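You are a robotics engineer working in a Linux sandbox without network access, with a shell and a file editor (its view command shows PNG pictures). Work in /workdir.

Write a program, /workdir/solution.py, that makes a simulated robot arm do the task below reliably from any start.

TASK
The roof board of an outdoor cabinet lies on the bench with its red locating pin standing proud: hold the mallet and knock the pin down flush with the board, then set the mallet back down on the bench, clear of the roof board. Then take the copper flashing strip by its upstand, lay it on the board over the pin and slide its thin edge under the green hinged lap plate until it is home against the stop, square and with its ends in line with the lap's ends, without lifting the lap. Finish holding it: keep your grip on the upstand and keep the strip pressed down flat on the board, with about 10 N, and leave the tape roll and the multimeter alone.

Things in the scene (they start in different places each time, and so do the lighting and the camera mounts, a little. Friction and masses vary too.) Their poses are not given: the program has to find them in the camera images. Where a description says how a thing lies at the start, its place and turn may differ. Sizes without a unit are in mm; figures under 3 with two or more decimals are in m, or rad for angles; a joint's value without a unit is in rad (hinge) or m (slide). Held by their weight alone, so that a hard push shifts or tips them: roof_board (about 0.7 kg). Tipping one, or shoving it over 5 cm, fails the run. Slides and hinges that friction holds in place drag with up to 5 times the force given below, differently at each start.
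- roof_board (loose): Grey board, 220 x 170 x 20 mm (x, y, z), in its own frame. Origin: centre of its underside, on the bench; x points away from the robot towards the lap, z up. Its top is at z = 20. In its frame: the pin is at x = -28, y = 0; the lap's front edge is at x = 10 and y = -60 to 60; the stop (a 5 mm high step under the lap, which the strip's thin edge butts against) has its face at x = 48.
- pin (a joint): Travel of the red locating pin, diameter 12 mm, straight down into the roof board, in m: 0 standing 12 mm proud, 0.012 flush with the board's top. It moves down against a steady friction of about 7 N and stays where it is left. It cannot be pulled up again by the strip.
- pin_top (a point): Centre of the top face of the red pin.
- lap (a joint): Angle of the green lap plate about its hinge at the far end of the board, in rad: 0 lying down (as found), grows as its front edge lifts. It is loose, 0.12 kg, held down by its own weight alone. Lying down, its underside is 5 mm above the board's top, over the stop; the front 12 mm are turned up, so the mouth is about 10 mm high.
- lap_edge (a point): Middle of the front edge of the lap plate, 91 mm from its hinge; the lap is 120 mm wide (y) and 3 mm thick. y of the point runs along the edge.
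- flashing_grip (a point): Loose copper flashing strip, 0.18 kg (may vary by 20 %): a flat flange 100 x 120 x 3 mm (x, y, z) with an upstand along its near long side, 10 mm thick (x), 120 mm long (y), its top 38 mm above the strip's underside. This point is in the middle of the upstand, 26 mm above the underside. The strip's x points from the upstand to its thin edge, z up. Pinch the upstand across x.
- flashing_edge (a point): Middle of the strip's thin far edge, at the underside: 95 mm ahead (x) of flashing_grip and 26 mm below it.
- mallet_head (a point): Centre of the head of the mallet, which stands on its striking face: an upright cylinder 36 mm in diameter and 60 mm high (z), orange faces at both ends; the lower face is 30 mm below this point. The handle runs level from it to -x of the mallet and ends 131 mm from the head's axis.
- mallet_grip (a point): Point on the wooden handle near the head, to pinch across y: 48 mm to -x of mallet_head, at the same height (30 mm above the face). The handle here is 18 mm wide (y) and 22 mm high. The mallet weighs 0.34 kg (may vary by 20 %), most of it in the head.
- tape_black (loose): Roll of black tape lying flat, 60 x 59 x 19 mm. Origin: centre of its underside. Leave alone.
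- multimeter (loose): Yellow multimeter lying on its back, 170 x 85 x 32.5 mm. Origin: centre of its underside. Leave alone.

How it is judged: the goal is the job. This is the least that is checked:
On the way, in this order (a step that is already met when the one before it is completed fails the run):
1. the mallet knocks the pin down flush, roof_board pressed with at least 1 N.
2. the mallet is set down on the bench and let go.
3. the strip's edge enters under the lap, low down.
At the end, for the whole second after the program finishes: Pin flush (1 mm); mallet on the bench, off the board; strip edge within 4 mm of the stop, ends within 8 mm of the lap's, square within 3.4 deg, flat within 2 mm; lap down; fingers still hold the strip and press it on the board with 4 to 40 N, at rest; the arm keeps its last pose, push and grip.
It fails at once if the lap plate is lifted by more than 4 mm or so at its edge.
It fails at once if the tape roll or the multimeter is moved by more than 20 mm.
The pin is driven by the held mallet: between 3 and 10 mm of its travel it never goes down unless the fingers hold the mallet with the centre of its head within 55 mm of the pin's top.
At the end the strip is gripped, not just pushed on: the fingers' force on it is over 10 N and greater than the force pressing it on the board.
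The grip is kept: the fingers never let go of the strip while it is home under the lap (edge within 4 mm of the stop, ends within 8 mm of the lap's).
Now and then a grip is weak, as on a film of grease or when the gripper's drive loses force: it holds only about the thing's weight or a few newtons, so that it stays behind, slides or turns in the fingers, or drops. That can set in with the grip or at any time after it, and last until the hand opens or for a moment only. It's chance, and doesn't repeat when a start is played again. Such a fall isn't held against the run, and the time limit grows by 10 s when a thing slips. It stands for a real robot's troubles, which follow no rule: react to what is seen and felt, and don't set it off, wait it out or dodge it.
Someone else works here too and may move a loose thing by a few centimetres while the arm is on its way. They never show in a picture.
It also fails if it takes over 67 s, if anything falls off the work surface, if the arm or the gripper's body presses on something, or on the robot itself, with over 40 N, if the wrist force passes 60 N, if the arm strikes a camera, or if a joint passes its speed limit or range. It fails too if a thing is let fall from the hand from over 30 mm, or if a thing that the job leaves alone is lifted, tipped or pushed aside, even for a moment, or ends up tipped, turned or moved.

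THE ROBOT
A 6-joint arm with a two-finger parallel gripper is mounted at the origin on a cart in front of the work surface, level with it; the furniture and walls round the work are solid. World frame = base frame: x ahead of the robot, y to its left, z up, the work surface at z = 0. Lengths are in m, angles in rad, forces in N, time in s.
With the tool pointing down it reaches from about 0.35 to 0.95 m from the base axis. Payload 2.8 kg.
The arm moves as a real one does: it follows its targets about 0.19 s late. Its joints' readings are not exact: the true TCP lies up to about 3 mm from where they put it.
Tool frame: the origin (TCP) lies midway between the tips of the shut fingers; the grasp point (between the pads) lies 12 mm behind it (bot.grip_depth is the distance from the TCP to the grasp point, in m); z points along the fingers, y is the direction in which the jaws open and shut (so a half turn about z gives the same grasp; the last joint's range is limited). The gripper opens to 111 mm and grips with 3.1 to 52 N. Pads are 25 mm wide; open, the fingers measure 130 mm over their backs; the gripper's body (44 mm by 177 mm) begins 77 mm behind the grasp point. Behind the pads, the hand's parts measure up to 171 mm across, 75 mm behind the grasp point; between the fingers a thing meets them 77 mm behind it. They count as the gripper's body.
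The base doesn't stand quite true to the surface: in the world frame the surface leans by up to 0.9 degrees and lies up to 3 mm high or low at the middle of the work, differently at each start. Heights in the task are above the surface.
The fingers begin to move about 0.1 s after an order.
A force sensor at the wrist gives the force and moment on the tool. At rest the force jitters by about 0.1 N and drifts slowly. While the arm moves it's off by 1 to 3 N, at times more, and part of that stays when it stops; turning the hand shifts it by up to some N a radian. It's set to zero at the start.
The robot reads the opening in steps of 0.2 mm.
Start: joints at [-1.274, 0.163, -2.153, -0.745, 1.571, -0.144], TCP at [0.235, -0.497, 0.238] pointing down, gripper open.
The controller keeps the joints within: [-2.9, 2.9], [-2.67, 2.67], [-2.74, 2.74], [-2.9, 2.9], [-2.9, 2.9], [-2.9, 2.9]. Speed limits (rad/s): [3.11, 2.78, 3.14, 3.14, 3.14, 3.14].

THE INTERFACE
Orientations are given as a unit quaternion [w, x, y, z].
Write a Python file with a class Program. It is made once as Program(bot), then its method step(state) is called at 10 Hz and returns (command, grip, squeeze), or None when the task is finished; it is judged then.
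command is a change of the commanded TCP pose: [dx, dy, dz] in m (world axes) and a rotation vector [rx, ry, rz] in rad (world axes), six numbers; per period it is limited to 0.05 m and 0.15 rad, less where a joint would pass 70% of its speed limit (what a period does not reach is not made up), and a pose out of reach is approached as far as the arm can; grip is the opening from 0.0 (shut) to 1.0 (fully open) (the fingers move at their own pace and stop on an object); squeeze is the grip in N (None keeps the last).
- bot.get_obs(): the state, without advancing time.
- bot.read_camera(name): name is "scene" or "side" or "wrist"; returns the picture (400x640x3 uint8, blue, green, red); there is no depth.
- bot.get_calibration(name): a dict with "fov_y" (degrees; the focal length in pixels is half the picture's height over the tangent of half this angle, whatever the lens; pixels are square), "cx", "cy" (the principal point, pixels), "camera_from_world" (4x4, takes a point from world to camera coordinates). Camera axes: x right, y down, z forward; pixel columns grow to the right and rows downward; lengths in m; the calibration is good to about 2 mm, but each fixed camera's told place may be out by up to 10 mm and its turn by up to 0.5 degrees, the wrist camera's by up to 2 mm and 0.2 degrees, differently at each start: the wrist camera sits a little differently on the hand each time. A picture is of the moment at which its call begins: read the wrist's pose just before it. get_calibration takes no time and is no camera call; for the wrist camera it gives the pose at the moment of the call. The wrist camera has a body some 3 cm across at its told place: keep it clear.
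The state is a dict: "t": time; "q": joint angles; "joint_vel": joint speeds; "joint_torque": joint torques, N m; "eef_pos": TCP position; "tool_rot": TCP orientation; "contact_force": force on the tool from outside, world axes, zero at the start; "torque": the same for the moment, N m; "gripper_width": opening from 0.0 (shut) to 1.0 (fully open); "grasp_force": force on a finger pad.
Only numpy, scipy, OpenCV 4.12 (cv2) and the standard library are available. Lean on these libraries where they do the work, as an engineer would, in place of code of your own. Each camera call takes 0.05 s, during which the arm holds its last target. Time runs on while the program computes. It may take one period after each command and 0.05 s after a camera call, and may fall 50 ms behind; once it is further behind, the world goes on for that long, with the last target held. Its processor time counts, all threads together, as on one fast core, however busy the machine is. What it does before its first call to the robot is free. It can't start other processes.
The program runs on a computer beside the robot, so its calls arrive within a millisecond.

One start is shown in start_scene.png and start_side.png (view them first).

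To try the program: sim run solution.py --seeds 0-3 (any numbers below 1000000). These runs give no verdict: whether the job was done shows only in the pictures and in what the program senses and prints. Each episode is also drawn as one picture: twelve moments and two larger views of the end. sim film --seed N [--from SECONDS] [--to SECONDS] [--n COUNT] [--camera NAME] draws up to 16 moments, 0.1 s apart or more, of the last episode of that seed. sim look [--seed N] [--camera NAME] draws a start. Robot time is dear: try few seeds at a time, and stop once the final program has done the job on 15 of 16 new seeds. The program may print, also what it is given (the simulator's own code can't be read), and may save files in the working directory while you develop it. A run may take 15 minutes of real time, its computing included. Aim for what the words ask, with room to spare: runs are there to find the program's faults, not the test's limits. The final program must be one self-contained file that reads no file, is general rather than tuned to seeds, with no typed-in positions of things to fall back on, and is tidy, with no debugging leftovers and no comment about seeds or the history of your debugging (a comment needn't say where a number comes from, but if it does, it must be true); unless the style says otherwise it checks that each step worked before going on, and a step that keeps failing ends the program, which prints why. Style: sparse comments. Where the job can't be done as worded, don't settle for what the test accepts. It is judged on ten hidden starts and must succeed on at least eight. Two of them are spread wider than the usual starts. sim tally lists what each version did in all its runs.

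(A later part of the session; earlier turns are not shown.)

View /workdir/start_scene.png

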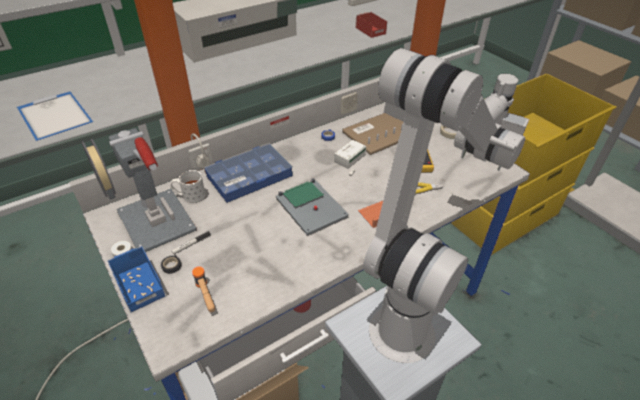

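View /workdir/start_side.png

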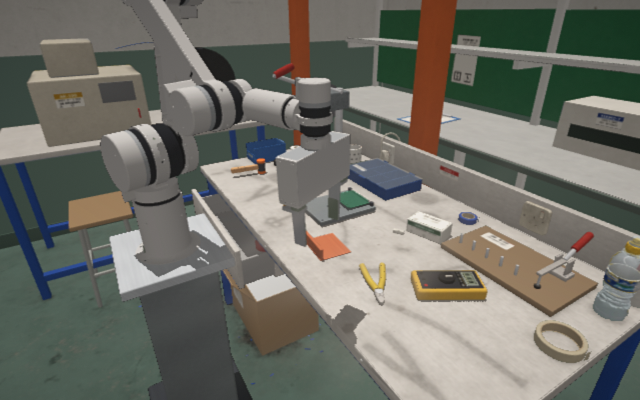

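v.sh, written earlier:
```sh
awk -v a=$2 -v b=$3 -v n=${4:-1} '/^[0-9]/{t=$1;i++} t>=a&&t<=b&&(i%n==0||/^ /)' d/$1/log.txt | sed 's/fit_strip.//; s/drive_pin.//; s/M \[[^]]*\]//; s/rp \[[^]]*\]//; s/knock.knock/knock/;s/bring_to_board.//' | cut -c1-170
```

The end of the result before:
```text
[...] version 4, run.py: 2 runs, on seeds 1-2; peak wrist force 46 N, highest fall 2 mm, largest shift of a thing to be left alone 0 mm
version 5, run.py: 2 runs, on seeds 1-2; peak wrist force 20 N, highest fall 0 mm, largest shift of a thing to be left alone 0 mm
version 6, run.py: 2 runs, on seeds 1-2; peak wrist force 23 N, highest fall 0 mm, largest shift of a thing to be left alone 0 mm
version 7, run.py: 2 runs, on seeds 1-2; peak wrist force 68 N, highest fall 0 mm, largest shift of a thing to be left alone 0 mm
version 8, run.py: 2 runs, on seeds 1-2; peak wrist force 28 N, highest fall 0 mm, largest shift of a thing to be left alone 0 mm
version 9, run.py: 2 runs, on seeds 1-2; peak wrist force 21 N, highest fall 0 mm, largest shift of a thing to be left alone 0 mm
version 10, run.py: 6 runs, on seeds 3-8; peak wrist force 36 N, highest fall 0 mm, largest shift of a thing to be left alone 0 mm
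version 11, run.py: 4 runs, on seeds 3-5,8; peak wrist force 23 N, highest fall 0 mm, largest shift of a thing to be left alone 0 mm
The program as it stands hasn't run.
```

```bash
cd /workdir; cat -n solution.py | sed -n 800,960p; sh v.sh r2015 0 70 3 | head -230
```

```bash
cd /workdir; sh v.sh r7347 22 70 1 | tail -130; ls d/r2015; sim --help; sim run --help
```

```text
   800	        for _ in range(30):
   801	            drag = yield from self.advance(0.35 * MM)
   802	            x = self.edge_pose()[0, 3]
   803	            if x > STOP_X + 2 * MM or (x > STOP_X - 2.5 * MM and drag > sliding + 2):
   804	                break
   805	        lead = (self.tool[:3, 3] - self.target[:3, 3]) @ self.board[:3, :3]
   806	        yield from self.nudge(shift=(min(lead[0], 0) - 0.5 * MM, 0.5 * lead[1], 0))
   807	
   808	    def lower_heel(self):
   809	        self.squeeze = LIGHT
   810	        yield from self.wait(2)
   811	        for _ in range(110):
   812	            if self.force[2] > 11 or (self.force[2] > 6 and self.centre_of_pressure()[0] < 0.07):
   813	                break
   814	            high = self.tool[2, 3] > self.deck_z + STRIP.grasp[2, 3] + 2 * MM
   815	            yield from self.nudge(shift=-UP * (0.22 if high else 0.12) * MM)
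   816	        yield from self.nudge(shift=UP * 0.5 * MM)
   817	        yield from self.wait(3)
   818	
   819	    def ease_up(self, enough):
   820	        for _ in range(30):
   821	            if enough():
   822	                break
   823	            yield from self.nudge(shift=UP * 0.25 * MM)
   824	        yield from self.nudge(shift=UP * (self.tool[2, 3] - self.target[2, 3]))
   825	
   826	    def press_home(self):
   827	        """The joints stick too much to meter the press, so it is trimmed with the squeeze, which loads the edge."""
   828	        for _ in range(3):
   829	            yield from self.lower_heel()
   830	            if self.force[2] > PRESS + 2.5:
   831	                yield from self.ease_up(lambda: self.force[2] < PRESS + 2.5)
   832	            for _ in range(5):
   833	                self.squeeze = np.clip(self.squeeze + 3.5 * (PRESS - self.force[2]), YIELDING, FIRM)
   834	                yield from self.wait(2)
   835	            if abs(self.force[2] - PRESS) < 3 or PRESS < self.force[2] < PRESS + 5:
   836	                break
   837	        edge = self.sight_edge()
   838	        self.feel_grip()
   839	        if not PRESS - 4 < self.force[2] < PRESS + 7:
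   840	            raise Setback("the press on the strip does not settle")
   841	        if abs(edge[0, 3] - STOP_X) > 3 * MM or abs(edge[1, 3]) > 5.5 * MM or abs(heading(edge)) > 2.2 * DEG:
   842	            raise Setback("the strip is not home")
   843	
   844	    def regrip_strip(self):
   845	        """Draw the strip back from the stop, still gripped and no higher, then take it afresh."""
   846	        x = min(self.edge_pose()[0, 3], STOP_X - 24 * MM)
   847	        place = self.strip_pose(x)
   848	        for _ in range(3):
   849	            edge = self.edge_pose()
   850	            if edge[0, 3] < STOP_X - 12 * MM:
   851	                break
   852	            rake = max(tilt(place) + edge[2, 0], 0)
   853	            back = turned(self.tool, self.board[:3, 1] * rake, apply(self.tool @ self.in_hand, EDGE))
   854	            yield from self.move(shifted(back, self.board[:3, 0] * (x - edge[0, 3])), speed=0.05, guard=35)
   855	        else:
   856	            raise Failure("cannot draw the strip back from the stop")
   857	        self.grip = 0.25
   858	        yield from self.wait(4)
   859	        yield from self.move(shifted(self.tool, UP * (self.deck_z + STRIP.grasp[2, 3] - self.tool[2, 3])))
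   860	        yield from self.close(YIELDING)
   861	        clear = self.tool[2, 3] + 1.5 * MM
   862	        yield from self.ease_up(lambda: self.tool[2, 3] > clear)
   863	
   864	    def fit_strip(self):
   865	        for _ in range(4):
   866	            try:
   867	                yield from self.pick("strip")
   868	                yield from self.lay_strip()
   869	                break
   870	            except Setback as why:
   871	                yield from self.recover(why)
   872	        else:
   873	            raise Failure("could not lay the strip on the board")
   874	        for _ in range(4):
   875	            try:
   876	                yield from self.slide_home()
   877	                yield from self.press_home()
   878	                return
   879	            except Setback as why:
   880	                print(f"{self.state['t']:.1f} s: {why}")
   881	                yield from self.regrip_strip()
   882	        raise Failure("could not get the strip home")
   883	
   884	    def recover(self, why):
   885	        print(f"{self.state['t']:.1f} s: {why}")
   886	        yield from self.tick(self.tool)
   887	        yield from self.wait(3)
   888	        if self.state["gripper_width"] * OPENING > 5 * MM:
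   889	            yield from self.lower_slipped()
   890	        yield from self.release()
   891	        if self.board_lost:
   892	            yield from self.survey(["board"])
   893	            self.board_lost = False
   894	
   895	    def job(self):
   896	        yield from self.survey(list(self.POSTURES))
   897	        yield from self.drive_pin()
   898	        yield from self.fit_strip()
   899	        print("Done: pin flush, mallet on the bench, strip home and pressed")
0.20 survey/move cmd [ 244.26 -474.5   244.23] err [ -9.75 -22.48  -6.31] F [ 0.29 -0.08 -0.5 ]  g 0 103.5
0.50 survey/move cmd [ 271.71 -411.2   262.35] err [-25.17 -59.92 -15.1 ] F [ 0.13 -1.11 -0.19]  g 0 67.2
0.80 survey/move cmd [ 311.91 -318.48  288.87] err [-36.13 -87.42 -21.94] F [ 0.97  1.05 -0.95]  g 0 30.3
1.10 survey/move cmd [ 357.77 -213.22  319.02] err [-40.69 -99.96 -24.3 ] F [ 0.19  1.37 -0.17]  g 0 0.7
1.40 survey/move cmd [ 407.69 -116.27  347.34] err [-43.86 -92.78 -24.27] F [-1.68 -1.12 -1.08]  g 0 0.4
1.70 survey/move cmd [432.9  -39.45 368.71] err [-25.4  -71.96 -22.09] F [-0.53  1.33 -0.69]  g 0 0.4
2.00 survey/move cmd [448.9   -2.53 379.28] err [-16.86 -34.7   -8.13] F [ 0.25  1.24 -0.26]  g 0 0.4
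2.30 survey/move cmd [450.   0. 380.] err [-3.44 -3.71  0.16] F [1.09 0.35 0.46]  g 0 0.4
   SPOT board True 0.96 [478.84  -6.18  -1.82] [-0.    0.01  6.29] 
   SPOT mallet True 0.9 [ 486.79 -222.14   -2.08] [-0.02  0.    9.24] 
   SPOT strip True 0.95 [433.74 293.73  -5.15] [-0.08  0.03 -2.66] 
2.85 pick/move cmd [450.1   -9.85 367.42] err [-0.09  9.21 13.18] F [ 0.08 -0.17  0.05]  g 0 0.4
3.15 pick/move cmd [450.56 -56.94 307.23] err [ 0.88 44.12 57.94] F [0.12 1.65 0.23]  g 0 32.1
3.45 pick/move cmd [ 451.24 -125.79  219.24] err [ 2.13 63.56 84.37] F [-1.1   1.33  0.2 ]  g 0 50.0
3.75 pick/move cmd [ 451.87 -190.09  137.07] err [ 3.68 60.3  79.31] F [ 1.86 -1.55  1.11]  g 0 50.0
4.05 pick/move cmd [ 452.22 -225.28   92.1 ] err [-1.87 36.85 39.44] F [0.09 2.26 0.37]  g 0 50.0
4.35 pick/move cmd [ 452.24 -227.77   88.92] err [-3.34  8.37  0.23] F [-0.02  0.55 -0.99]  g 0 50.0
   SPOT mallet True 0.96 [ 496.12 -206.34   -0.72] [-0.03  0.15  8.9 ] 
4.70 pick/move cmd [ 456.89 -219.76   89.6 ] err [-4.42 -7.62  0.77] F [ 0.34  0.71 -0.  ]  g 0 50.0
5.00 pick/move cmd [ 461.54 -211.76   90.28] err [ -4.39 -10.41   1.09] F [-0.19 -0.16 -0.48]  g 0 50.0
   SPOT mallet True 0.95 [ 496.04 -206.37   -0.27] [-0.11  0.19  9.01] 
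5.30 pick/move cmd [ 461.54 -211.76   86.59] err [ 0.33 -1.29  4.64] F [ 0.49 -0.03 -0.07]  g 0 50.0
5.65 pick/move cmd [ 461.5  -211.82   44.71] err [ 1.09 -1.07 40.04] F [-0.38 -0.45  0.36]  g 0 50.0
5.95 pick/move cmd [ 461.47 -211.86   15.73] err [-0.7   0.16 25.58] F [ 1.45  0.31 -0.18]  g 0 50.0
6.25 pick/move cmd [ 461.47 -211.86   15.73] err [-1.52  0.7  -0.23] F [ 0.21  0.17 -0.23]  g 0 50.0
   SPOT mallet True 0.95 [ 495.82 -205.87   -0.85] [-0.13  0.36  9.14] 
6.60 pick/move cmd [ 461.26 -211.44   15.15] err [ 0.73 -1.09  2.24] F [0.49 0.08 0.08]  g 0 50.0
6.90 pick/close cmd [ 461.26 -211.44   15.15] err [ 0.42 -0.87  0.9 ] F [0.68 0.07 0.05]  g 0 50.0
7.20 pick/close cmd [ 461.26 -211.44   15.15] err [ 0.43 -0.83  0.84] F [ 0.74  0.28 -0.23]  g 0 30.5
   HELD 0.97 [-0.08 -1.21  0.11] [-0.    0.57  0.  ] world [ 495.92 -207.05   -0.74] [-0.06  0.93  9.14]
7.50 pick/move cmd [ 461.26 -211.44   18.65] err [ 0.36 -0.91 -2.69] F [ 0.52  0.31 -1.77]  g 52 17.7
7.85 pick/move cmd [ 461.26 -211.44   29.15] err [  0.48  -0.33 -10.6 ] F [ 0.01  0.9  -4.7 ]  g 52 17.7
8.15 pick/move/settle cmd [ 461.26 -211.44   29.15] err [ 1.59 -1.06  1.79] F [ 0.22 -0.46 -3.52]  g 52 17.7
   HELD 0.97 [-0.02  0.   -0.05] [0.01 0.15 0.  ] world [ 496.46 -206.73   13.67] [-0.11  1.01  9.2 ]
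8.50 knock/carry cmd [ 454.83 -177.02   40.35] err [  5.31 -32.84 -11.1 ] F [ 0.27 -0.38 -4.29]  g 52 17.7 proud 12.00
   HELD 0.97 [-0.04 -0.02 -0.05] [0.01 0.08 0.01] world [ 491.82 -197.14   11.41] [0.24 1.46 8.95]
8.85 knock/carry cmd [439.99 -97.54  55.42] err [ 12.   -69.86 -10.54] F [ 0.99 -0.43 -5.46]  g 52 17.7 proud 12.00
   HELD 0.97 [-0.06  0.02 -0.09] [0.01 0.04 0.01] world [ 484.45 -141.3    38.3 ] [-0.21  0.48  8.11]
9.20 knock/carry cmd [426.97 -27.85  55.06] err [ 14.2  -62.3    5.33] F [-1.89 -4.52  4.79]  g 52 27.6 proud 12.00
   LOST 0.58 [ -1.97 -12.9   -8.33] [ 18.53  -3.92 -26.59]
9.55 recover cmd [437.34 -67.25  61.14] err [-6.1  22.63 -2.03] F [-2.21  2.79  0.67]  g 52 25.0
9.97 recover/lower_slipped/touch_down cmd [437.34 -67.25  59.54] err [-0.25  0.37  2.11] F [-0.75 -0.47 -0.68]  g 52 22.6
10.27 recover/lower_slipped/touch_down cmd [437.34 -67.25  57.14] err [ 0.14 -0.3   4.23] F [-1.19  0.05  0.24]  g 52 22.3
10.57 recover/lower_slipped/touch_down cmd [437.34 -67.25  54.74] err [-0.13 -0.39  2.72] F [-1.88 -0.32  1.07]  g 52 22.6
10.87 recover/lower_slipped/touch_down cmd [437.34 -67.25  52.34] err [ 0.07 -0.47  2.86] F [-1.49 -0.62  0.72]  g 52 22.3
11.17 recover/lower_slipped/touch_down cmd [437.34 -67.25  49.94] err [ 0.07 -0.46  2.79] F [-1.28 -0.21  0.58]  g 52 22.1
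11.47 recover/lower_slipped/touch_down cmd [437.34 -67.25  47.54] err [ 0.14 -0.45  2.85] F [-1.58 -0.2   0.62]  g 52 21.9
11.77 recover/lower_slipped/touch_down cmd [437.34 -67.25  45.14] err [ 0.11 -0.46  2.83] F [-1.5  -0.15  0.85]  g 52 21.4
12.07 recover/lower_slipped/touch_down cmd [437.34 -67.25  42.74] err [ 0.2  -0.47  2.88] F [-0.59 -0.51 -0.33]  g 0 3.5
12.37 recover/release cmd [437.34 -67.25  41.94] err [ 0.99 -0.71  2.25] F [-4.16  0.45 14.37]  g 7 0.4
12.67 pick/rise/move cmd [437.34 -67.25  46.26] err [ 1.53 -1.25 -2.54] F [-0.75  0.54  1.33]  g 1 32.1
12.97 pick/rise/move cmd [437.34 -67.25  95.34] err [ -0.64  -0.53 -48.24] F [-0.07 -0.67 -1.75]  g 0 50.0
13.27 pick/rise/move cmd [437.34 -67.25 129.3 ] err [  0.64  -0.97 -32.28] F [-0.17  0.61 -0.12]  g 0 50.0
13.57 pick/move cmd [442.18 -97.95 129.3 ] err [-4.09 27.84 -0.76] F [-0.86 -0.29  0.21]  g 0 50.0
13.87 pick/move cmd [ 449.18 -142.33  129.3 ] err [-6.06 39.03 -0.45] F [-0.99 -0.3   0.73]  g 0 50.0
14.17 pick/move cmd [ 449.8  -146.24  129.3 ] err [-0.01  4.56  2.23] F [-0.94 -0.51 -0.28]  g 0 50.0
   SPOT mallet False
15.12 pick/survey/move cmd [ 449.81 -137.86  143.66] err [  0.18  -8.82 -13.54] F [-0.32 -0.17 -0.04]  g 0 50.0
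15.42 pick/survey/move cmd [449.86 -99.05 210.2 ] err [ -2.68 -39.56 -65.12] F [ 0.29 -0.02 -1.1 ]  g 0 18.3
15.72 pick/survey/move cmd [449.93 -47.19 299.1 ] err [ -0.84 -52.78 -85.02] F [ 1.13 -0.48 -0.06]  g 0 0.4
16.02 pick/survey/move cmd [449.99  -8.38 365.64] err [  1.02 -41.75 -62.82] F [-0.59 -1.4  -1.27]  g 0 0.4
16.32 pick/survey/move cmd [450.   0. 380.] err [  0.6  -13.32 -15.29] F [-1.02 -0.91 -0.06]  g 0 0.4
   SPOT mallet True 0.91 [469.14 -80.17  11.35] [21.51 -0.08 -4.46] TOPPLED
16.62 pick/move cmd [449.74  -1.16 375.83] err [ 0.34 -1.19  2.5 ] F [-0.76  0.2  -0.18]  g 0 0.4
17.40 pick/move cmd [446.12 -17.25 317.98] err [ 4.35 17.58 59.39] F [0.34 1.82 1.45]  g 0 19.9
17.70 pick/move cmd [439.94 -44.74 219.1 ] err [ 7.72 26.91 95.6 ] F [-0.49  2.07  0.88]  g 0 49.3
18.00 pick/move cmd [434.3  -69.81 128.93] err [ 9.05 23.69 88.33] F [-1.67 -0.18  0.14]  g 0 50.0
18.30 pick/move cmd [432.04 -79.85  92.81] err [ 4.44 10.   36.37] F [ 0.2  -1.03  0.77]  g 0 50.0
18.60 pick/move cmd [432.04 -79.85  92.81] err [0.99 1.18 2.9 ] F [-0.4  -0.03 -0.41]  g 0 50.0
   SPOT mallet True 0.91 [468.02 -82.1   15.39] [-0.01  0.06 -3.21] TOPPLED
18.95 pick/move cmd [431.71 -79.91  94.39] err [ 1.21 -0.32  0.44] F [-1.15 -0.01 -0.54]  g 0 50.0
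19.25 pick/move cmd [431.08 -80.03  97.39] err [ 0.24 -5.11 -1.67] F [-0.96  0.62 -0.26]  g 0 50.0
19.55 pick/move cmd [431.08 -80.03  97.39] err [-0.59 -2.07 -0.58] F [-0.06 -0.35 -0.84]  g 0 50.0
   SPOT mallet True 0.71 [468.63 -84.42  19.  ] [-0.16  0.02 -1.68] TOPPLED
19.85 pick/move cmd [431.11 -80.25  92.61] err [ 0.19 -1.25  5.86] F [-0.75  0.06 -0.07]  g 0 50.0
20.77 pick/move cmd [431.5  -82.5   43.85] err [ 1.78  1.22 46.8 ] F [-1.28  0.09  0.7 ]  g 0 50.0
21.07 pick/move cmd [431.65 -83.33  26.  ] err [-2.46  3.62 15.18] F [-2.21  1.02 -0.16]  g 0 50.0
21.37 pick/move/settle cmd [431.65 -83.33  26.  ] err [-2.24  3.42 -0.07] F [-1.87  0.3  -0.1 ]  g 0 50.0
   SPOT mallet True 0.87 [464.47 -86.6   18.15] [-10.7   11.81  -2.12] TOPPLED
22.27 pick/rise/move cmd [431.65 -83.33  57.66] err [  0.58  -0.64 -29.92] F [-0.98 -0.16 -0.2 ]  g 0 50.0
22.57 pick/rise/move cmd [431.65 -83.33 103.42] err [  3.94  -1.99 -42.04] F [ 0.11  0.48 -0.6 ]  g 0 50.0
22.87 pick/move cmd [430.69 -83.67 107.45] err [ 3.13 -1.42 -3.34] F [-0.56  0.   -0.81]  g 0 50.0
23.17 pick/move cmd [429.73 -84.01 107.45] err [-0.21 -5.29 -2.13] F [-1.51 -0.6  -0.05]  g 0 50.0
23.47 pick/move/settle cmd [429.73 -84.01 107.45] err [-0.31 -3.43 -0.47] F [-0.76 -0.35 -0.23]  g 0 50.0
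   SPOT mallet True 0.76 [459.21 -90.13  17.31] [-19.54  27.54  -5.33] TOPPLED
24.54 pick/rise/move cmd [429.73 -84.01 115.27] err [ 0.03 -0.41 -7.17] F [-1.   -0.6  -0.26]  g 0 50.0
24.84 pick/move cmd [429.77 -84.68 115.27] err [-0.   -0.35  0.21] F [-1.85 -0.68  0.9 ]  g 0 50.0
25.14 pick/move cmd [429.8  -85.04 115.27] err [ 2.94 -0.95  5.15] F [-0.18 -0.07 -1.4 ]  g 0 50.0
25.44 pick/move/settle cmd [429.8  -85.04 115.27] err [ 1.83 -0.53  4.24] F [-0.07 -0.37 -0.24]  g 0 50.0
   SPOT mallet True 0.75 [464.97 -80.24  16.59] [12.47 11.72 -5.93] TOPPLED
26.43  cmd [429.8  -85.04 115.27] err [ 0.12 -0.44  0.65] F [-0.74 -0.23 -0.2 ]  g 0 50.0
26.73  cmd [429.8  -85.04 115.27] err [ 0.14 -0.46  0.66] F [-0.72 -0.36  0.04]  g 0 50.0
27.03  cmd [429.8  -85.04 115.27] err [ 0.13 -0.46  0.66] F [-0.72 -0.21 -0.08]  g 0 50.0
27.33  cmd [429.8  -85.04 115.27] err [ 0.16 -0.43  0.68] F [-0.57 -0.32 -0.21]  g 0 50.0
```

```text
26.05 lay_strip/carry cmd [ 467.62 -204.41   43.63] err [ -3.68 -35.38 -17.85] F [ 0.94 -0.34  2.31]  g 25 9.9
   HELD 0.97 [ 0.01 -0.02 -0.01] [-0.02  0.   -0.04] world [ 464.61 -230.64   15.14] [-0.47  0.28  6.24]
26.15 lay_strip/carry cmd [ 470.52 -178.17   50.64] err [ -6.93 -53.23 -24.61] F [0.74 0.78 1.88]  g 25 9.9
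26.30 lay_strip/carry cmd [ 473.91 -147.62   50.64] err [ -7.55 -63.7  -13.07] F [-0.45 -0.25  1.66]  g 25 9.9
26.40 lay_strip/carry cmd [ 477.55 -114.83   50.65] err [ -8.13 -79.82  -5.02] F [-1.74 -1.73  1.45]  g 25 9.9
   HELD 0.97 [-0.02 -0.    0.01] [-0.02  0.   -0.03] world [ 473.83 -169.48   39.27] [-0.48  0.4   2.01]
26.50 lay_strip/carry cmd [481.18 -82.05  50.65] err [ -8.37 -88.13  -0.51] F [-2.21 -0.33  3.3 ]  g 25 9.9
26.65 lay_strip/carry cmd [484.57 -51.49  50.65] err [ -7.79 -77.96   0.28] F [ 1.24 -0.14  1.09]  g 25 9.9
26.75 lay_strip/carry cmd [487.48 -25.26  50.66] err [ -8.12 -79.67   0.11] F [ 2.68 -0.7   0.97]  g 25 9.9
   HELD 0.97 [0.01 0.02 0.01] [-0.01  0.   -0.03] world [483.28 -76.14  39.66] [-0.32  1.39 -4.09]
26.85 lay_strip/carry cmd [489.71  -5.12  50.66] err [ -7.37 -71.66  -0.11] F [0.44 0.8  1.57]  g 25 9.9
27.00 lay_strip/carry cmd [491.12   7.53  50.66] err [ -5.38 -46.19  -0.17] F [0.99 2.15 2.56]  g 25 9.9
27.10 lay_strip/carry cmd [491.6   11.85  50.66] err [ -5.9  -32.26  -0.94] F [-0.86  0.75  1.56]  g 25 9.9
   HELD 0.97 [ 0.04 -0.08 -0.03] [-0.02  0.    0.02] world [485.54  -3.93  37.68] [-0.15  2.39 -8.47]
27.20 lay_strip/carry cmd [491.6   11.85  50.66] err [ -6.86 -16.31  -2.04] F [0.48 2.45 1.4 ]  g 25 9.9
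27.35 lay_strip/carry cmd [491.6   11.85  50.66] err [-5.04 -3.38 -1.81] F [1.24 1.1  2.22]  g 25 9.9
27.45 lay_strip/carry/settle cmd [491.6   11.85  50.66] err [-2.79 -1.41 -0.79] F [ 0.4  -0.07  1.68]  g 25 9.9
   HELD 0.97 [ 0.04 -0.13 -0.06] [0.02 0.   0.05] world [490.91  11.28  39.52] [ 0.03  2.14 -9.59]
   SPOT board True 0.95 [591.48  -2.95  -0.29] [-0.12  0.41 -9.68] 
27.55 lay_strip/move cmd [491.96  12.19  46.99] err [-1.92 -1.39  3.49] F [0.38 0.25 2.21]  g 25 9.9 cop [ 30.2  -19.79]  [0.03 2.14]
27.70 lay_strip/move cmd [492.7   12.87  39.65] err [-1.69 -1.93 11.3 ] F [0.08 0.39 1.99]  g 26 9.9 cop [ 59.62 -23.69]  [0.06 2.05]
27.80 lay_strip/move cmd [493.06  13.21  35.98] err [-1.42 -1.99 15.  ] F [-0.03  0.33  2.5 ]  g 26 9.9 cop [ 57.54 -13.89]  [0.08 2.01]
27.90 lay_strip/move cmd [493.06  13.21  35.98] err [ 0.42 -1.61 12.54] F [0.17 0.36 3.49]  g 26 9.9 cop [ 36.17 -13.3 ]  [0.09 1.74]
28.00 lay_strip/move cmd [493.06  13.21  35.98] err [-0.2  -0.9   5.35] F [-0.57  0.03  1.79]  g 26 9.9 cop [95.   15.28]  [0.08 2.  ]
28.10 lay_strip/move cmd [493.06  13.21  35.98] err [-1.52 -0.37  0.06] F [0.25 0.74 1.36]  g 26 9.9 cop [ 45.01 -60.  ]  [0.07 2.32]
28.20 lay_strip/move/settle cmd [493.06  13.21  35.98] err [-0.99 -0.32 -0.37] F [-0.12  0.21  1.61]  g 26 9.9 cop [ 74.16 -13.23]  [0.08 2.22]
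   HELD 0.97 [-0.05  0.03 -0.05] [-0.01  0.   -0.01] world [493.58  13.35  25.11] [ 0.07  2.09 -9.69]
28.30 lay_strip/touch_down cmd [493.06  13.21  35.48] err [-0.31 -0.39  0.63] F [0. 0. 0.]  g 26 9.9 cop [-0.  0.]  [0.08 2.09]
28.45 lay_strip/touch_down cmd [493.06  13.21  34.98] err [-0.13 -0.43  1.3 ] F [0.27 0.52 0.05]  g 26 9.9 cop [ -5. -60.]  [0.08 2.04]
28.55 lay_strip/touch_down cmd [493.06  13.21  34.48] err [ 0.11 -0.44  2.03] F [0.05 0.22 0.12]  g 26 9.9 cop [ -5.   -34.01]  [0.09 1.98]
28.65 lay_strip/touch_down cmd [493.06  13.21  33.98] err [ 0.51 -0.5   2.86] F [-0.07  0.16  0.36]  g 26 9.9 cop [ -1.69 -16.04]  [0.09 1.89]
28.75 lay_strip/touch_down cmd [493.06  13.21  33.48] err [ 0.55 -0.47  3.04] F [0.49 0.32 0.43]  g 26 9.9 cop [ -5.   -50.64]  [0.09 1.87]
28.85 lay_strip/touch_down cmd [493.06  13.21  32.98] err [ 0.19 -0.43  2.45] F [ 0.13  0.35 -0.31]  g 26 9.9 cop [ -5.   -42.11]  [0.09 1.95]
28.95 lay_strip/touch_down cmd [493.06  13.21  32.48] err [-0.14 -0.39  1.99] F [-0.27  0.64  0.45]  g 26 9.9 cop [ 25.16 -60.  ]  [0.08 2.01]
29.05 lay_strip/touch_down cmd [493.06  13.21  31.98] err [ 0.29 -0.44  2.09] F [-0.18  0.69  1.23]  g 26 9.9 cop [ 51. -60.]  [0.09 1.96]
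29.15 lay_strip/touch_down cmd [493.06  13.21  31.48] err [ 0.66 -0.49  2.32] F [-0.24  1.48  1.77]  g 26 9.9 cop [ 93.78 -60.  ]  [0.09 1.91]
29.25 lay_strip cmd [493.06  13.21  31.48] err [ 0.72 -0.51  1.94] F [-0.9   1.05  3.43]  g 26 9.9 cop [ 95. -60.]  [0.09 1.89]
29.35 lay_strip cmd [493.06  13.21  31.48] err [ 0.69 -0.52  1.49] F [-1.14  1.07  4.89]  g 26 9.9 cop [ 95. -60.]  [0.08 1.89]
29.45 lay_strip/nudge cmd [493.07  13.24  31.38] err [ 0.56 -0.54  1.21] F [-0.65  1.18  5.92]  g 26 9.9 cop [ 84.54 -60.  ]  [0.08 1.91]
29.55 lay_strip/nudge cmd [493.07  13.26  31.28] err [ 0.55 -0.56  1.22] F [-0.58  0.75  5.99]  g 26 9.9 cop [ 94.2 -60. ]  [0.08 1.91]
29.65 lay_strip/nudge cmd [493.08  13.29  31.17] err [ 0.55 -0.57  1.27] F [-0.08  1.12  5.79]  g 26 9.9 cop [ 95. -60.]  [0.08 1.91]
29.75 lay_strip/nudge cmd [493.08  13.31  31.07] err [ 0.43 -0.23  1.21] F [ 0.52 -0.88  5.86]  g 26 9.9 cop [ 92.47 -60.  ]  [0.07 1.93]
29.85 lay_strip/nudge cmd [493.08  13.33  30.96] err [ 0.26 -0.07  1.09] F [ 0.92 -0.37  6.23]  g 26 9.9 cop [ 87.28 -60.  ]  [-0.03  1.95]
29.95 lay_strip/nudge cmd [493.09  13.36  30.86] err [0.33 0.07 1.07] F [-0.9   0.64  6.38]  g 26 9.9 cop [ 90.44 -60.  ]  [-0.12  1.95]
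30.05 lay_strip/nudge cmd [493.09  13.38  30.76] err [ 0.38 -0.05  1.06] F [-0.7   0.89  6.28]  g 26 9.9 cop [ 86.63 -60.  ]  [-0.26  1.95]
30.15 lay_strip/nudge cmd [493.1   13.4   30.65] err [ 0.32 -0.11  1.03] F [-0.91  1.49  6.5 ]  g 26 9.9 cop [ 95.  -59.5]  [-0.37  1.96]
30.25 lay_strip/nudge cmd [493.1   13.43  30.56] err [ 0.3  -0.2   1.01] F [-0.82  1.79  6.49]  g 26 9.9 cop [ 95.   -54.23]  [-0.48  1.96]
30.35 lay_strip/nudge cmd [493.1   13.45  30.48] err [ 0.28 -0.25  0.99] F [-0.67  1.84  6.75]  g 26 9.9 cop [ 89.03 -47.77]  [-0.59  1.96]
   EDGE [-3.13  0.1  17.63] [-0.67  1.94  0.04] 0.98
30.45 slide_home/advance/nudge cmd [495.58  13.05  30.5 ] err [-2.16  0.14  0.9 ] F [-0.62  1.61  7.11]  g 26 9.9 cop [ 77.71 -28.84]  [-0.67  1.94]
30.60 slide_home/advance/nudge cmd [498.04  12.65  30.5 ] err [-4.49  0.56  0.85] F [-1.25  1.45  7.98]  g 26 9.9 cop [ 73.26 -17.21]  [-0.8   1.92]
30.70 slide_home/advance/nudge cmd [500.51  12.25  30.5 ] err [-5.18  0.65  1.43] F [-1.36  1.41  5.08]  g 26 9.9 cop [ 95.   -30.83]  [-0.84  1.76]
30.80 slide_home/advance/nudge cmd [502.98  11.84  30.5 ] err [-5.26  0.65  1.72] F [-0.5   0.64  4.68]  g 26 9.9 cop [63.78 -8.03]  [-0.86  1.67]
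30.90 slide_home/advance/nudge cmd [505.44  11.44  30.5 ] err [-5.66  0.73  1.42] F [-1.28  0.53  5.3 ]  g 26 9.9 cop [95.    1.97]  [-0.87  1.75]
31.00 slide_home/advance/nudge cmd [507.91  11.03  30.5 ] err [-5.92  0.82  1.26] F [-1.68  0.76  5.2 ]  g 26 9.9 cop [95.  -4.1]  [-0.88  1.81]
31.10 slide_home/advance/nudge cmd [510.38  10.62  30.5 ] err [-6.09  0.9   1.13] F [-0.4   1.01  5.68]  g 26 9.9 cop [ 75.46 -16.78]  [-0.88  1.86]
31.20 slide_home/advance/nudge cmd [512.84  10.22  30.5 ] err [-6.28  0.95  0.98] F [-1.04  0.58  6.77]  g 26 9.9 cop [83.45  0.73]  [-0.89  1.9 ]
31.30 slide_home/advance/nudge cmd [515.31   9.81  30.5 ] err [-6.41  1.05  0.87] F [-1.24  0.55  6.89]  g 26 9.9 cop [86.91  4.24]  [-0.89  1.93]
31.40 slide_home/advance/nudge cmd [517.78   9.4   30.5 ] err [-6.49  1.14  0.77] F [-1.52  0.31  6.36]  g 26 9.9 cop [95.   13.34]  [-0.89  1.95]
31.50 slide_home/advance/nudge cmd [520.24   8.99  30.5 ] err [-6.55  1.19  0.73] F [-1.38  0.81  6.9 ]  g 26 9.9 cop [92.94 -3.03]  [-0.89  1.96]
31.60 slide_home/advance/nudge cmd [522.71   8.59  30.5 ] err [-7.38  1.32  0.06] F [-0.66  0.65  2.66]  g 26 10.4 cop [ 50.46 -34.39]  [-0.91  2.11]
31.70 slide_home/advance/nudge cmd [525.18   8.18  30.5 ] err [-7.13  1.37  0.18] F [-0.9   0.71  2.71]  g 26 10.4 cop [ 82.03 -39.87]  [-0.91  2.06]
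31.80 slide_home/advance/nudge cmd [527.64   7.77  30.5 ] err [-7.09  1.44  0.26] F [-0.6   0.65  0.4 ]  g 26 10.4 cop [ 92.52 -39.21]  [-0.91  2.06]
31.90 slide_home/advance/nudge cmd [530.08   7.19  30.5 ] err [-6.92  1.68  0.39] F [-0.24  0.47  0.15]  g 26 10.4 cop [ 50.81 -35.26]  [-0.91  2.03]
32.00 slide_home/advance/nudge cmd [532.51   6.56  30.5 ] err [-6.79  1.98  0.44] F [0.15 0.1  1.59]  g 26 10.4 cop [8.08 2.3 ]  [-0.9   2.02]
   EDGE [31.61  0.5  17.35] [-0.92  2.   -0.07] 0.87
32.10 slide_home/advance/nudge cmd [533.75   6.08  30.51] err [-5.54  2.09  0.5 ] F [-0.27  0.1   0.88]  g 26 10.2 cop [40.08 -5.09]  [-0.92  2.  ]
32.25 slide_home/advance/nudge cmd [534.99   5.6   30.51] err [-3.52  2.12  0.55] F [-0.15  0.39  0.67]  g 26 10.2 cop [ 37.4  -25.57]  [-0.91  1.99]
32.35 slide_home/advance/nudge cmd [536.22   5.1   30.51] err [-3.45  2.46  0.51] F [0.13 0.6  0.89]  g 26 10.2 cop [ 11.55 -42.28]  [-0.91  2.  ]
32.45 slide_home/advance/nudge cmd [537.5    4.86  30.51] err [-3.41  1.79  0.59] F [-0.33  1.08  0.03]  g 26 10.2 cop [ 58.21 -60.  ]  [-0.91  1.99]
32.55 slide_home/advance/nudge cmd [538.82   4.86  30.51] err [-3.43  0.69  0.64] F [-0.77  0.47  0.72]  g 26 10.2 cop [ 95.   -12.14]  [-0.91  1.99]
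32.65 slide_home/advance/nudge cmd [540.16   5.    30.51] err [-3.54 -0.08  0.6 ] F [-0.55  0.78  0.92]  g 26 10.2 cop [ 84.78 -51.72]  [-0.9   1.99]
32.75 slide_home/advance/nudge cmd [541.51   5.18  30.51] err [-3.61 -0.6   0.56] F [0.14 0.83 1.44]  g 26 10.2 cop [ 12.8 -60. ]  [-0.91  2.  ]
32.85 slide_home/advance/nudge cmd [541.92   5.49  30.51] err [-2.67 -1.07  0.59] F [-0.78  0.72  1.01]  g 26 10.2 cop [ 95.   -47.08]  [-0.9   1.99]
32.95 slide_home/advance/nudge cmd [542.32   5.8   30.51] err [-1.75 -1.56  0.63] F [-0.7  -0.01  0.69]  g 26 10.2 cop [92.69 21.94]  [-0.9   1.98]
33.05 slide_home/advance/nudge cmd [542.73   6.11  30.51] err [-1.26 -2.02  0.59] F [-0.19  0.19  0.88]  g 26 10.2 cop [38.79 -5.82]  [-0.9   1.99]
33.15 slide_home/advance/nudge cmd [543.14   6.41  30.51] err [-1.07 -2.4   0.61] F [-0.33  0.54  0.88]  g 26 10.2 cop [ 47.58 -51.57]  [-0.9   1.99]
33.25 slide_home/advance/nudge cmd [543.54   6.72  30.51] err [-1.06 -2.79  0.63] F [0.19 0.24 1.05]  g 26 10.2 cop [ -5.  -10.5]  [-0.91  1.99]
33.35 slide_home/advance/nudge cmd [543.96   7.07  30.51] err [-1.02 -3.16  0.62] F [0.11 0.64 1.12]  g 26 10.2 cop [ 12.92 -49.11]  [-0.91  1.99]
33.45 slide_home/advance/nudge cmd [544.38   7.45  30.51] err [-1.01 -3.63  0.64] F [-0.19  0.53  0.9 ]  g 26 10.2 cop [ 42.11 -29.78]  [-0.91  1.99]
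33.55 slide_home/advance/nudge cmd [544.78   7.72  30.51] err [-0.97 -3.6   0.66] F [-0.17  0.75  0.64]  g 26 10.2 cop [ 52.49 -60.  ]  [-0.91  1.98]
33.65 slide_home/advance/nudge cmd [545.12   7.66  30.51] err [-0.91 -2.38  0.62] F [-0.02  0.61  0.84]  g 26 10.2 cop [ 38.38 -60.  ]  [-0.91  1.98]
33.75 slide_home/advance/nudge cmd [545.4    7.19  30.51] err [-0.81 -0.88  0.63] F [-0.04  0.54  1.11]  g 26 10.2 cop [ 38.51 -60.  ]  [-0.92  1.99]
33.85 slide_home/advance/nudge cmd [545.64   6.52  30.51] err [-0.66  0.32  0.63] F [-0.29  0.72  0.92]  g 26 10.2 cop [ 14.8 -60. ]  [-0.92  1.99]
33.95 slide_home/nudge cmd [544.44   6.86  30.51] err [0.52 0.05 0.44] F [-2.77  0.08  1.74]  g 26 10.2 cop [59.46  1.45]  [-0.92  2.03]
34.05 press_home/lower_heel cmd [544.44   6.86  30.51] err [0.46 0.1  0.28] F [-3.8   0.84  1.97]  g 26 10.4 cop [ 70.68 -60.  ]  [-0.92  2.07]
34.15 press_home/lower_heel cmd [544.44   6.86  30.51] err [0.46 0.08 0.28] F [-3.85  0.57  1.93]  g 17 10.4 cop [ 68.38 -27.68]  [-0.92  2.07]
34.25 press_home/lower_heel/nudge cmd [544.44   6.86  30.39] err [0.45 0.08 0.36] F [-4.06  0.63  2.1 ]  g 17 10.4 cop [ 95.   -27.93]  [-0.92  2.07]
34.35 press_home/lower_heel/nudge cmd [544.44   6.86  30.27] err [0.44 0.07 0.47] F [-3.91  0.57  1.98]  g 17 10.4 cop [ 87.57 -28.37]  [-0.92  2.07]
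34.45 press_home/lower_heel/nudge cmd [544.44   6.86  30.15] err [0.46 0.08 0.63] F [-3.84  0.36  1.82]  g 17 10.4 cop [62.74 -8.83]  [-0.92  2.07]
34.55 press_home/lower_heel/nudge cmd [544.44   6.86  30.03] err [0.44 0.09 0.74] F [-3.91  0.56  2.14]  g 17 10.4 cop [ 71.93 -34.05]  [-0.92  2.07]
34.65 press_home/lower_heel/nudge cmd [544.44   6.86  29.91] err [0.47 0.09 0.86] F [-3.77  0.75  1.92]  g 17 10.4 cop [ 70.38 -53.36]  [-0.92  2.07]
34.75 press_home/lower_heel/nudge cmd [544.44   6.86  29.79] err [0.46 0.08 0.97] F [-3.77  0.51  1.92]  g 17 10.4 cop [ 70.72 -32.12]  [-0.92  2.07]
34.85 press_home/lower_heel/nudge cmd [544.44   6.86  29.67] err [0.76 0.03 1.36] F [-4.41  0.91  1.74]  g 17 10.2 cop [ 61.92 -50.11]  [-0.92  2.  ]
34.95 press_home/lower_heel/nudge cmd [544.44   6.86  29.55] err [0.93 0.02 1.4 ] F [-4.28  1.    2.06]  g 17 10.2 cop [ 53.11 -42.04]  [-0.91  1.95]
35.05 press_home/lower_heel/nudge cmd [544.44   6.86  29.43] err [0.84 0.06 1.13] F [-4.68  1.04  2.15]  g 17 10.4 cop [ 63.56 -31.29]  [-0.91  1.96]
35.15 press_home/lower_heel/nudge cmd [544.44   6.86  29.31] err [0.87 0.06 1.12] F [-5.43  1.18  2.15]  g 17 10.4 cop [ 94.25 -34.72]  [-0.91  1.96]
35.25 press_home/lower_heel/nudge cmd [544.44   6.86  29.19] err [0.81 0.06 1.09] F [-5.26  1.12  2.39]  g 17 10.4 cop [ 47.76 -34.49]  [-0.91  1.96]
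35.35 press_home/lower_heel/nudge cmd [544.44   6.86  29.07] err [0.85 0.06 1.13] F [-6.06  1.13  3.27]  g 17 10.4 cop [ 60.16 -17.73]  [-0.91  1.95]
35.45 press_home/lower_heel/nudge cmd [544.44   6.86  28.95] err [0.92 0.04 1.25] F [-6.18  1.17  4.44]  g 17 10.6 cop [ 49.15 -16.76]  [-0.91  1.93]
35.55 press_home/lower_heel/nudge cmd [544.44   6.86  28.83] err [ 0.99 -0.    1.34] F [-6.02  1.2   5.3 ]  g 17 10.8 cop [ 32.81 -16.81]  [-0.91  1.92]
35.65 press_home/lower_heel/nudge cmd [544.44   6.86  28.71] err [1.05 0.02 1.42] F [-5.88  1.05  5.96]  g 17 10.8 cop [ 24.84 -11.94]  [-0.91  1.9 ]
35.75 press_home/lower_heel/nudge cmd [544.44   6.86  29.21] err [ 1.13 -0.    0.93] F [-5.97  1.14  6.89]  g 17 11.1 cop [ 22.59 -12.76]  [-0.91  1.88]
35.85 press_home/lower_heel cmd [544.44   6.86  29.21] err [ 1.2  -0.    0.93] F [-5.78  0.81  7.54]  g 17 11.3 cop [16.31 -6.74]  [-0.91  1.86]
35.95 press_home/lower_heel cmd [544.44   6.86  29.21] err [ 1.2  -0.05  0.9 ] F [-6.01  1.01  7.53]  g 17 11.3 cop [ 22.53 -12.27]  [-0.91  1.86]
36.05 press_home/lower_heel cmd [544.44   6.86  29.21] err [ 1.2  -0.    0.92] F [-6.16  1.07  7.55]  g 17 11.3 cop [ 26.19 -10.24]  [-0.91  1.86]
36.15 press_home cmd [544.44   6.86  29.21] err [ 1.19 -0.01  0.9 ] F [-6.02  1.28  7.61]  g 17 11.3 cop [ 23.54 -18.86]  [-0.91  1.86]
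36.25 press_home cmd [544.44   6.86  29.21] err [ 1.22 -0.01  0.92] F [-5.89  0.84  7.47]  g 26 11.3 cop [17.96 -5.57]  [-0.91  1.86]
36.35 press_home cmd [544.44   6.86  29.21] err [1.23 0.01 0.94] F [-5.87  0.93  7.87]  g 26 11.3 cop [17.64 -6.64]  [-0.91  1.86]
36.45 press_home cmd [544.44   6.86  29.21] err [ 1.19 -0.04  0.9 ] F [-6.01  1.26  7.42]  g 33 11.3 cop [ 20.98 -16.35]  [-0.91  1.86]
36.55 press_home cmd [544.44   6.86  29.21] err [ 1.22 -0.01  0.92] F [-5.95  1.2   7.49]  g 33 11.3 cop [ 18.84 -13.17]  [-0.91  1.86]
36.65 press_home cmd [544.44   6.86  29.21] err [ 1.22 -0.03  0.93] F [-5.84  1.11  7.66]  g 42 11.3 cop [ 18.87 -11.83]  [-0.91  1.86]
36.75 press_home cmd [544.44   6.86  29.21] err [1.16 0.01 0.88] F [-6.18  1.07  7.47]  g 42 11.3 cop [ 26.41 -11.47]  [-0.91  1.87]
36.85 press_home cmd [544.44   6.86  29.21] err [ 1.23 -0.02  0.93] F [-6.04  1.09  7.22]  g 51 11.3 cop [ 22.4  -12.27]  [-0.91  1.86]
36.95 press_home cmd [544.44   6.86  29.21] err [ 1.22 -0.02  0.92] F [-6.09  1.1   7.57]  g 51 11.3 cop [ 23.5  -10.69]  [-0.91  1.86]
37.05 press_home cmd [544.44   6.86  29.21] err [ 1.19 -0.03  0.92] F [-6.05  1.    7.63]  g 52 11.3 cop [22.75 -9.34]  [-0.91  1.86]
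   EDGE [48.44  2.25 16.89] [-0.91  1.86  0.09] 0.9
37.15  cmd [544.44   6.86  29.21] err [ 1.19 -0.01  0.91] F [-5.93  1.1   7.55]  g 52 11.3 cop [ 20.04 -11.96]  [-0.91  1.86]
37.30  cmd [544.44   6.86  29.21] err [1.18 0.03 0.89] F [-6.19  1.1   7.65]  g 52 11.3 cop [ 26.   -13.46]  [-0.91  1.86]
37.40  cmd [544.44   6.86  29.21] err [1.18 0.01 0.89] F [-5.92  1.13  7.48]  g 52 11.3 cop [ 19.98 -15.95]  [-0.91  1.86]
37.50  cmd [544.44   6.86  29.21] err [1.23 0.   0.92] F [-5.84  1.03  7.42]  g 52 11.3 cop [ 17.87 -11.58]  [-0.91  1.86]
37.60  cmd [544.44   6.86  29.21] err [ 1.21 -0.02  0.92] F [-6.12  1.22  7.26]  g 52 11.3 cop [ 26.09 -12.68]  [-0.91  1.86]
37.70  cmd [544.44   6.86  29.21] err [1.19 0.01 0.91] F [-6.01  1.22  7.61]  g 52 11.3 cop [ 20.1  -14.87]  [-0.91  1.86]
37.80  cmd [544.44   6.86  29.21] err [1.17 0.02 0.89] F [-6.06  1.21  7.66]  g 52 11.3 cop [ 20.84 -14.68]  [-0.91  1.86]
37.90  cmd [544.44   6.86  29.21] err [ 1.19 -0.02  0.89] F [-6.15  1.12  7.43]  g 52 11.3 cop [ 25.55 -14.84]  [-0.91  1.86]
38.00  cmd [544.44   6.86  29.21] err [ 1.22 -0.06  0.92] F [-5.99  0.97  7.54]  g 52 11.3 cop [18.53 -7.38]  [-0.91  1.86]
38.10  cmd [544.44   6.86  29.21] err [ 1.19 -0.01  0.92] F [-6.03  1.25  7.76]  g 52 11.3 cop [ 21.88 -14.24]  [-0.91  1.86]
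38.20  cmd [544.44   6.86  29.21] err [ 1.18 -0.01  0.87] F [-5.93  1.2   7.64]  g 52 11.3 cop [ 20.23 -14.8 ]  [-0.91  1.87]
38.30  cmd [544.44   6.86  29.21] err [1.18 0.01 0.9 ] F [-6.06  0.94  7.49]  g 52 11.3 cop [23.45 -6.69]  [-0.91  1.86]
   EDGE [48.35  2.28 17.06] [-0.91  1.86  0.08] 0.91
02.50.pk
04.55.pk
05.30.pk
06.45.pk
07.50.pk
08.25.pk
08.60.pk
08.95.pk
09.30.pk
09.75.pk
14.37.pk
16.62.pk
18.80.pk
19.85.pk
21.47.pk
23.67.pk
25.64.pk
log.txt
raw.bin
usage: sim [-h] {run,look,film,tally} ...

positional arguments:
  {run,look,film,tally}

options:
  -h, --help            show this help message and exit
usage: sim run [-h] [--seeds SEEDS] [--film] program

positional arguments:
  program

options:
  -h, --help     show this help message and exit
  --seeds SEEDS
  --film
```

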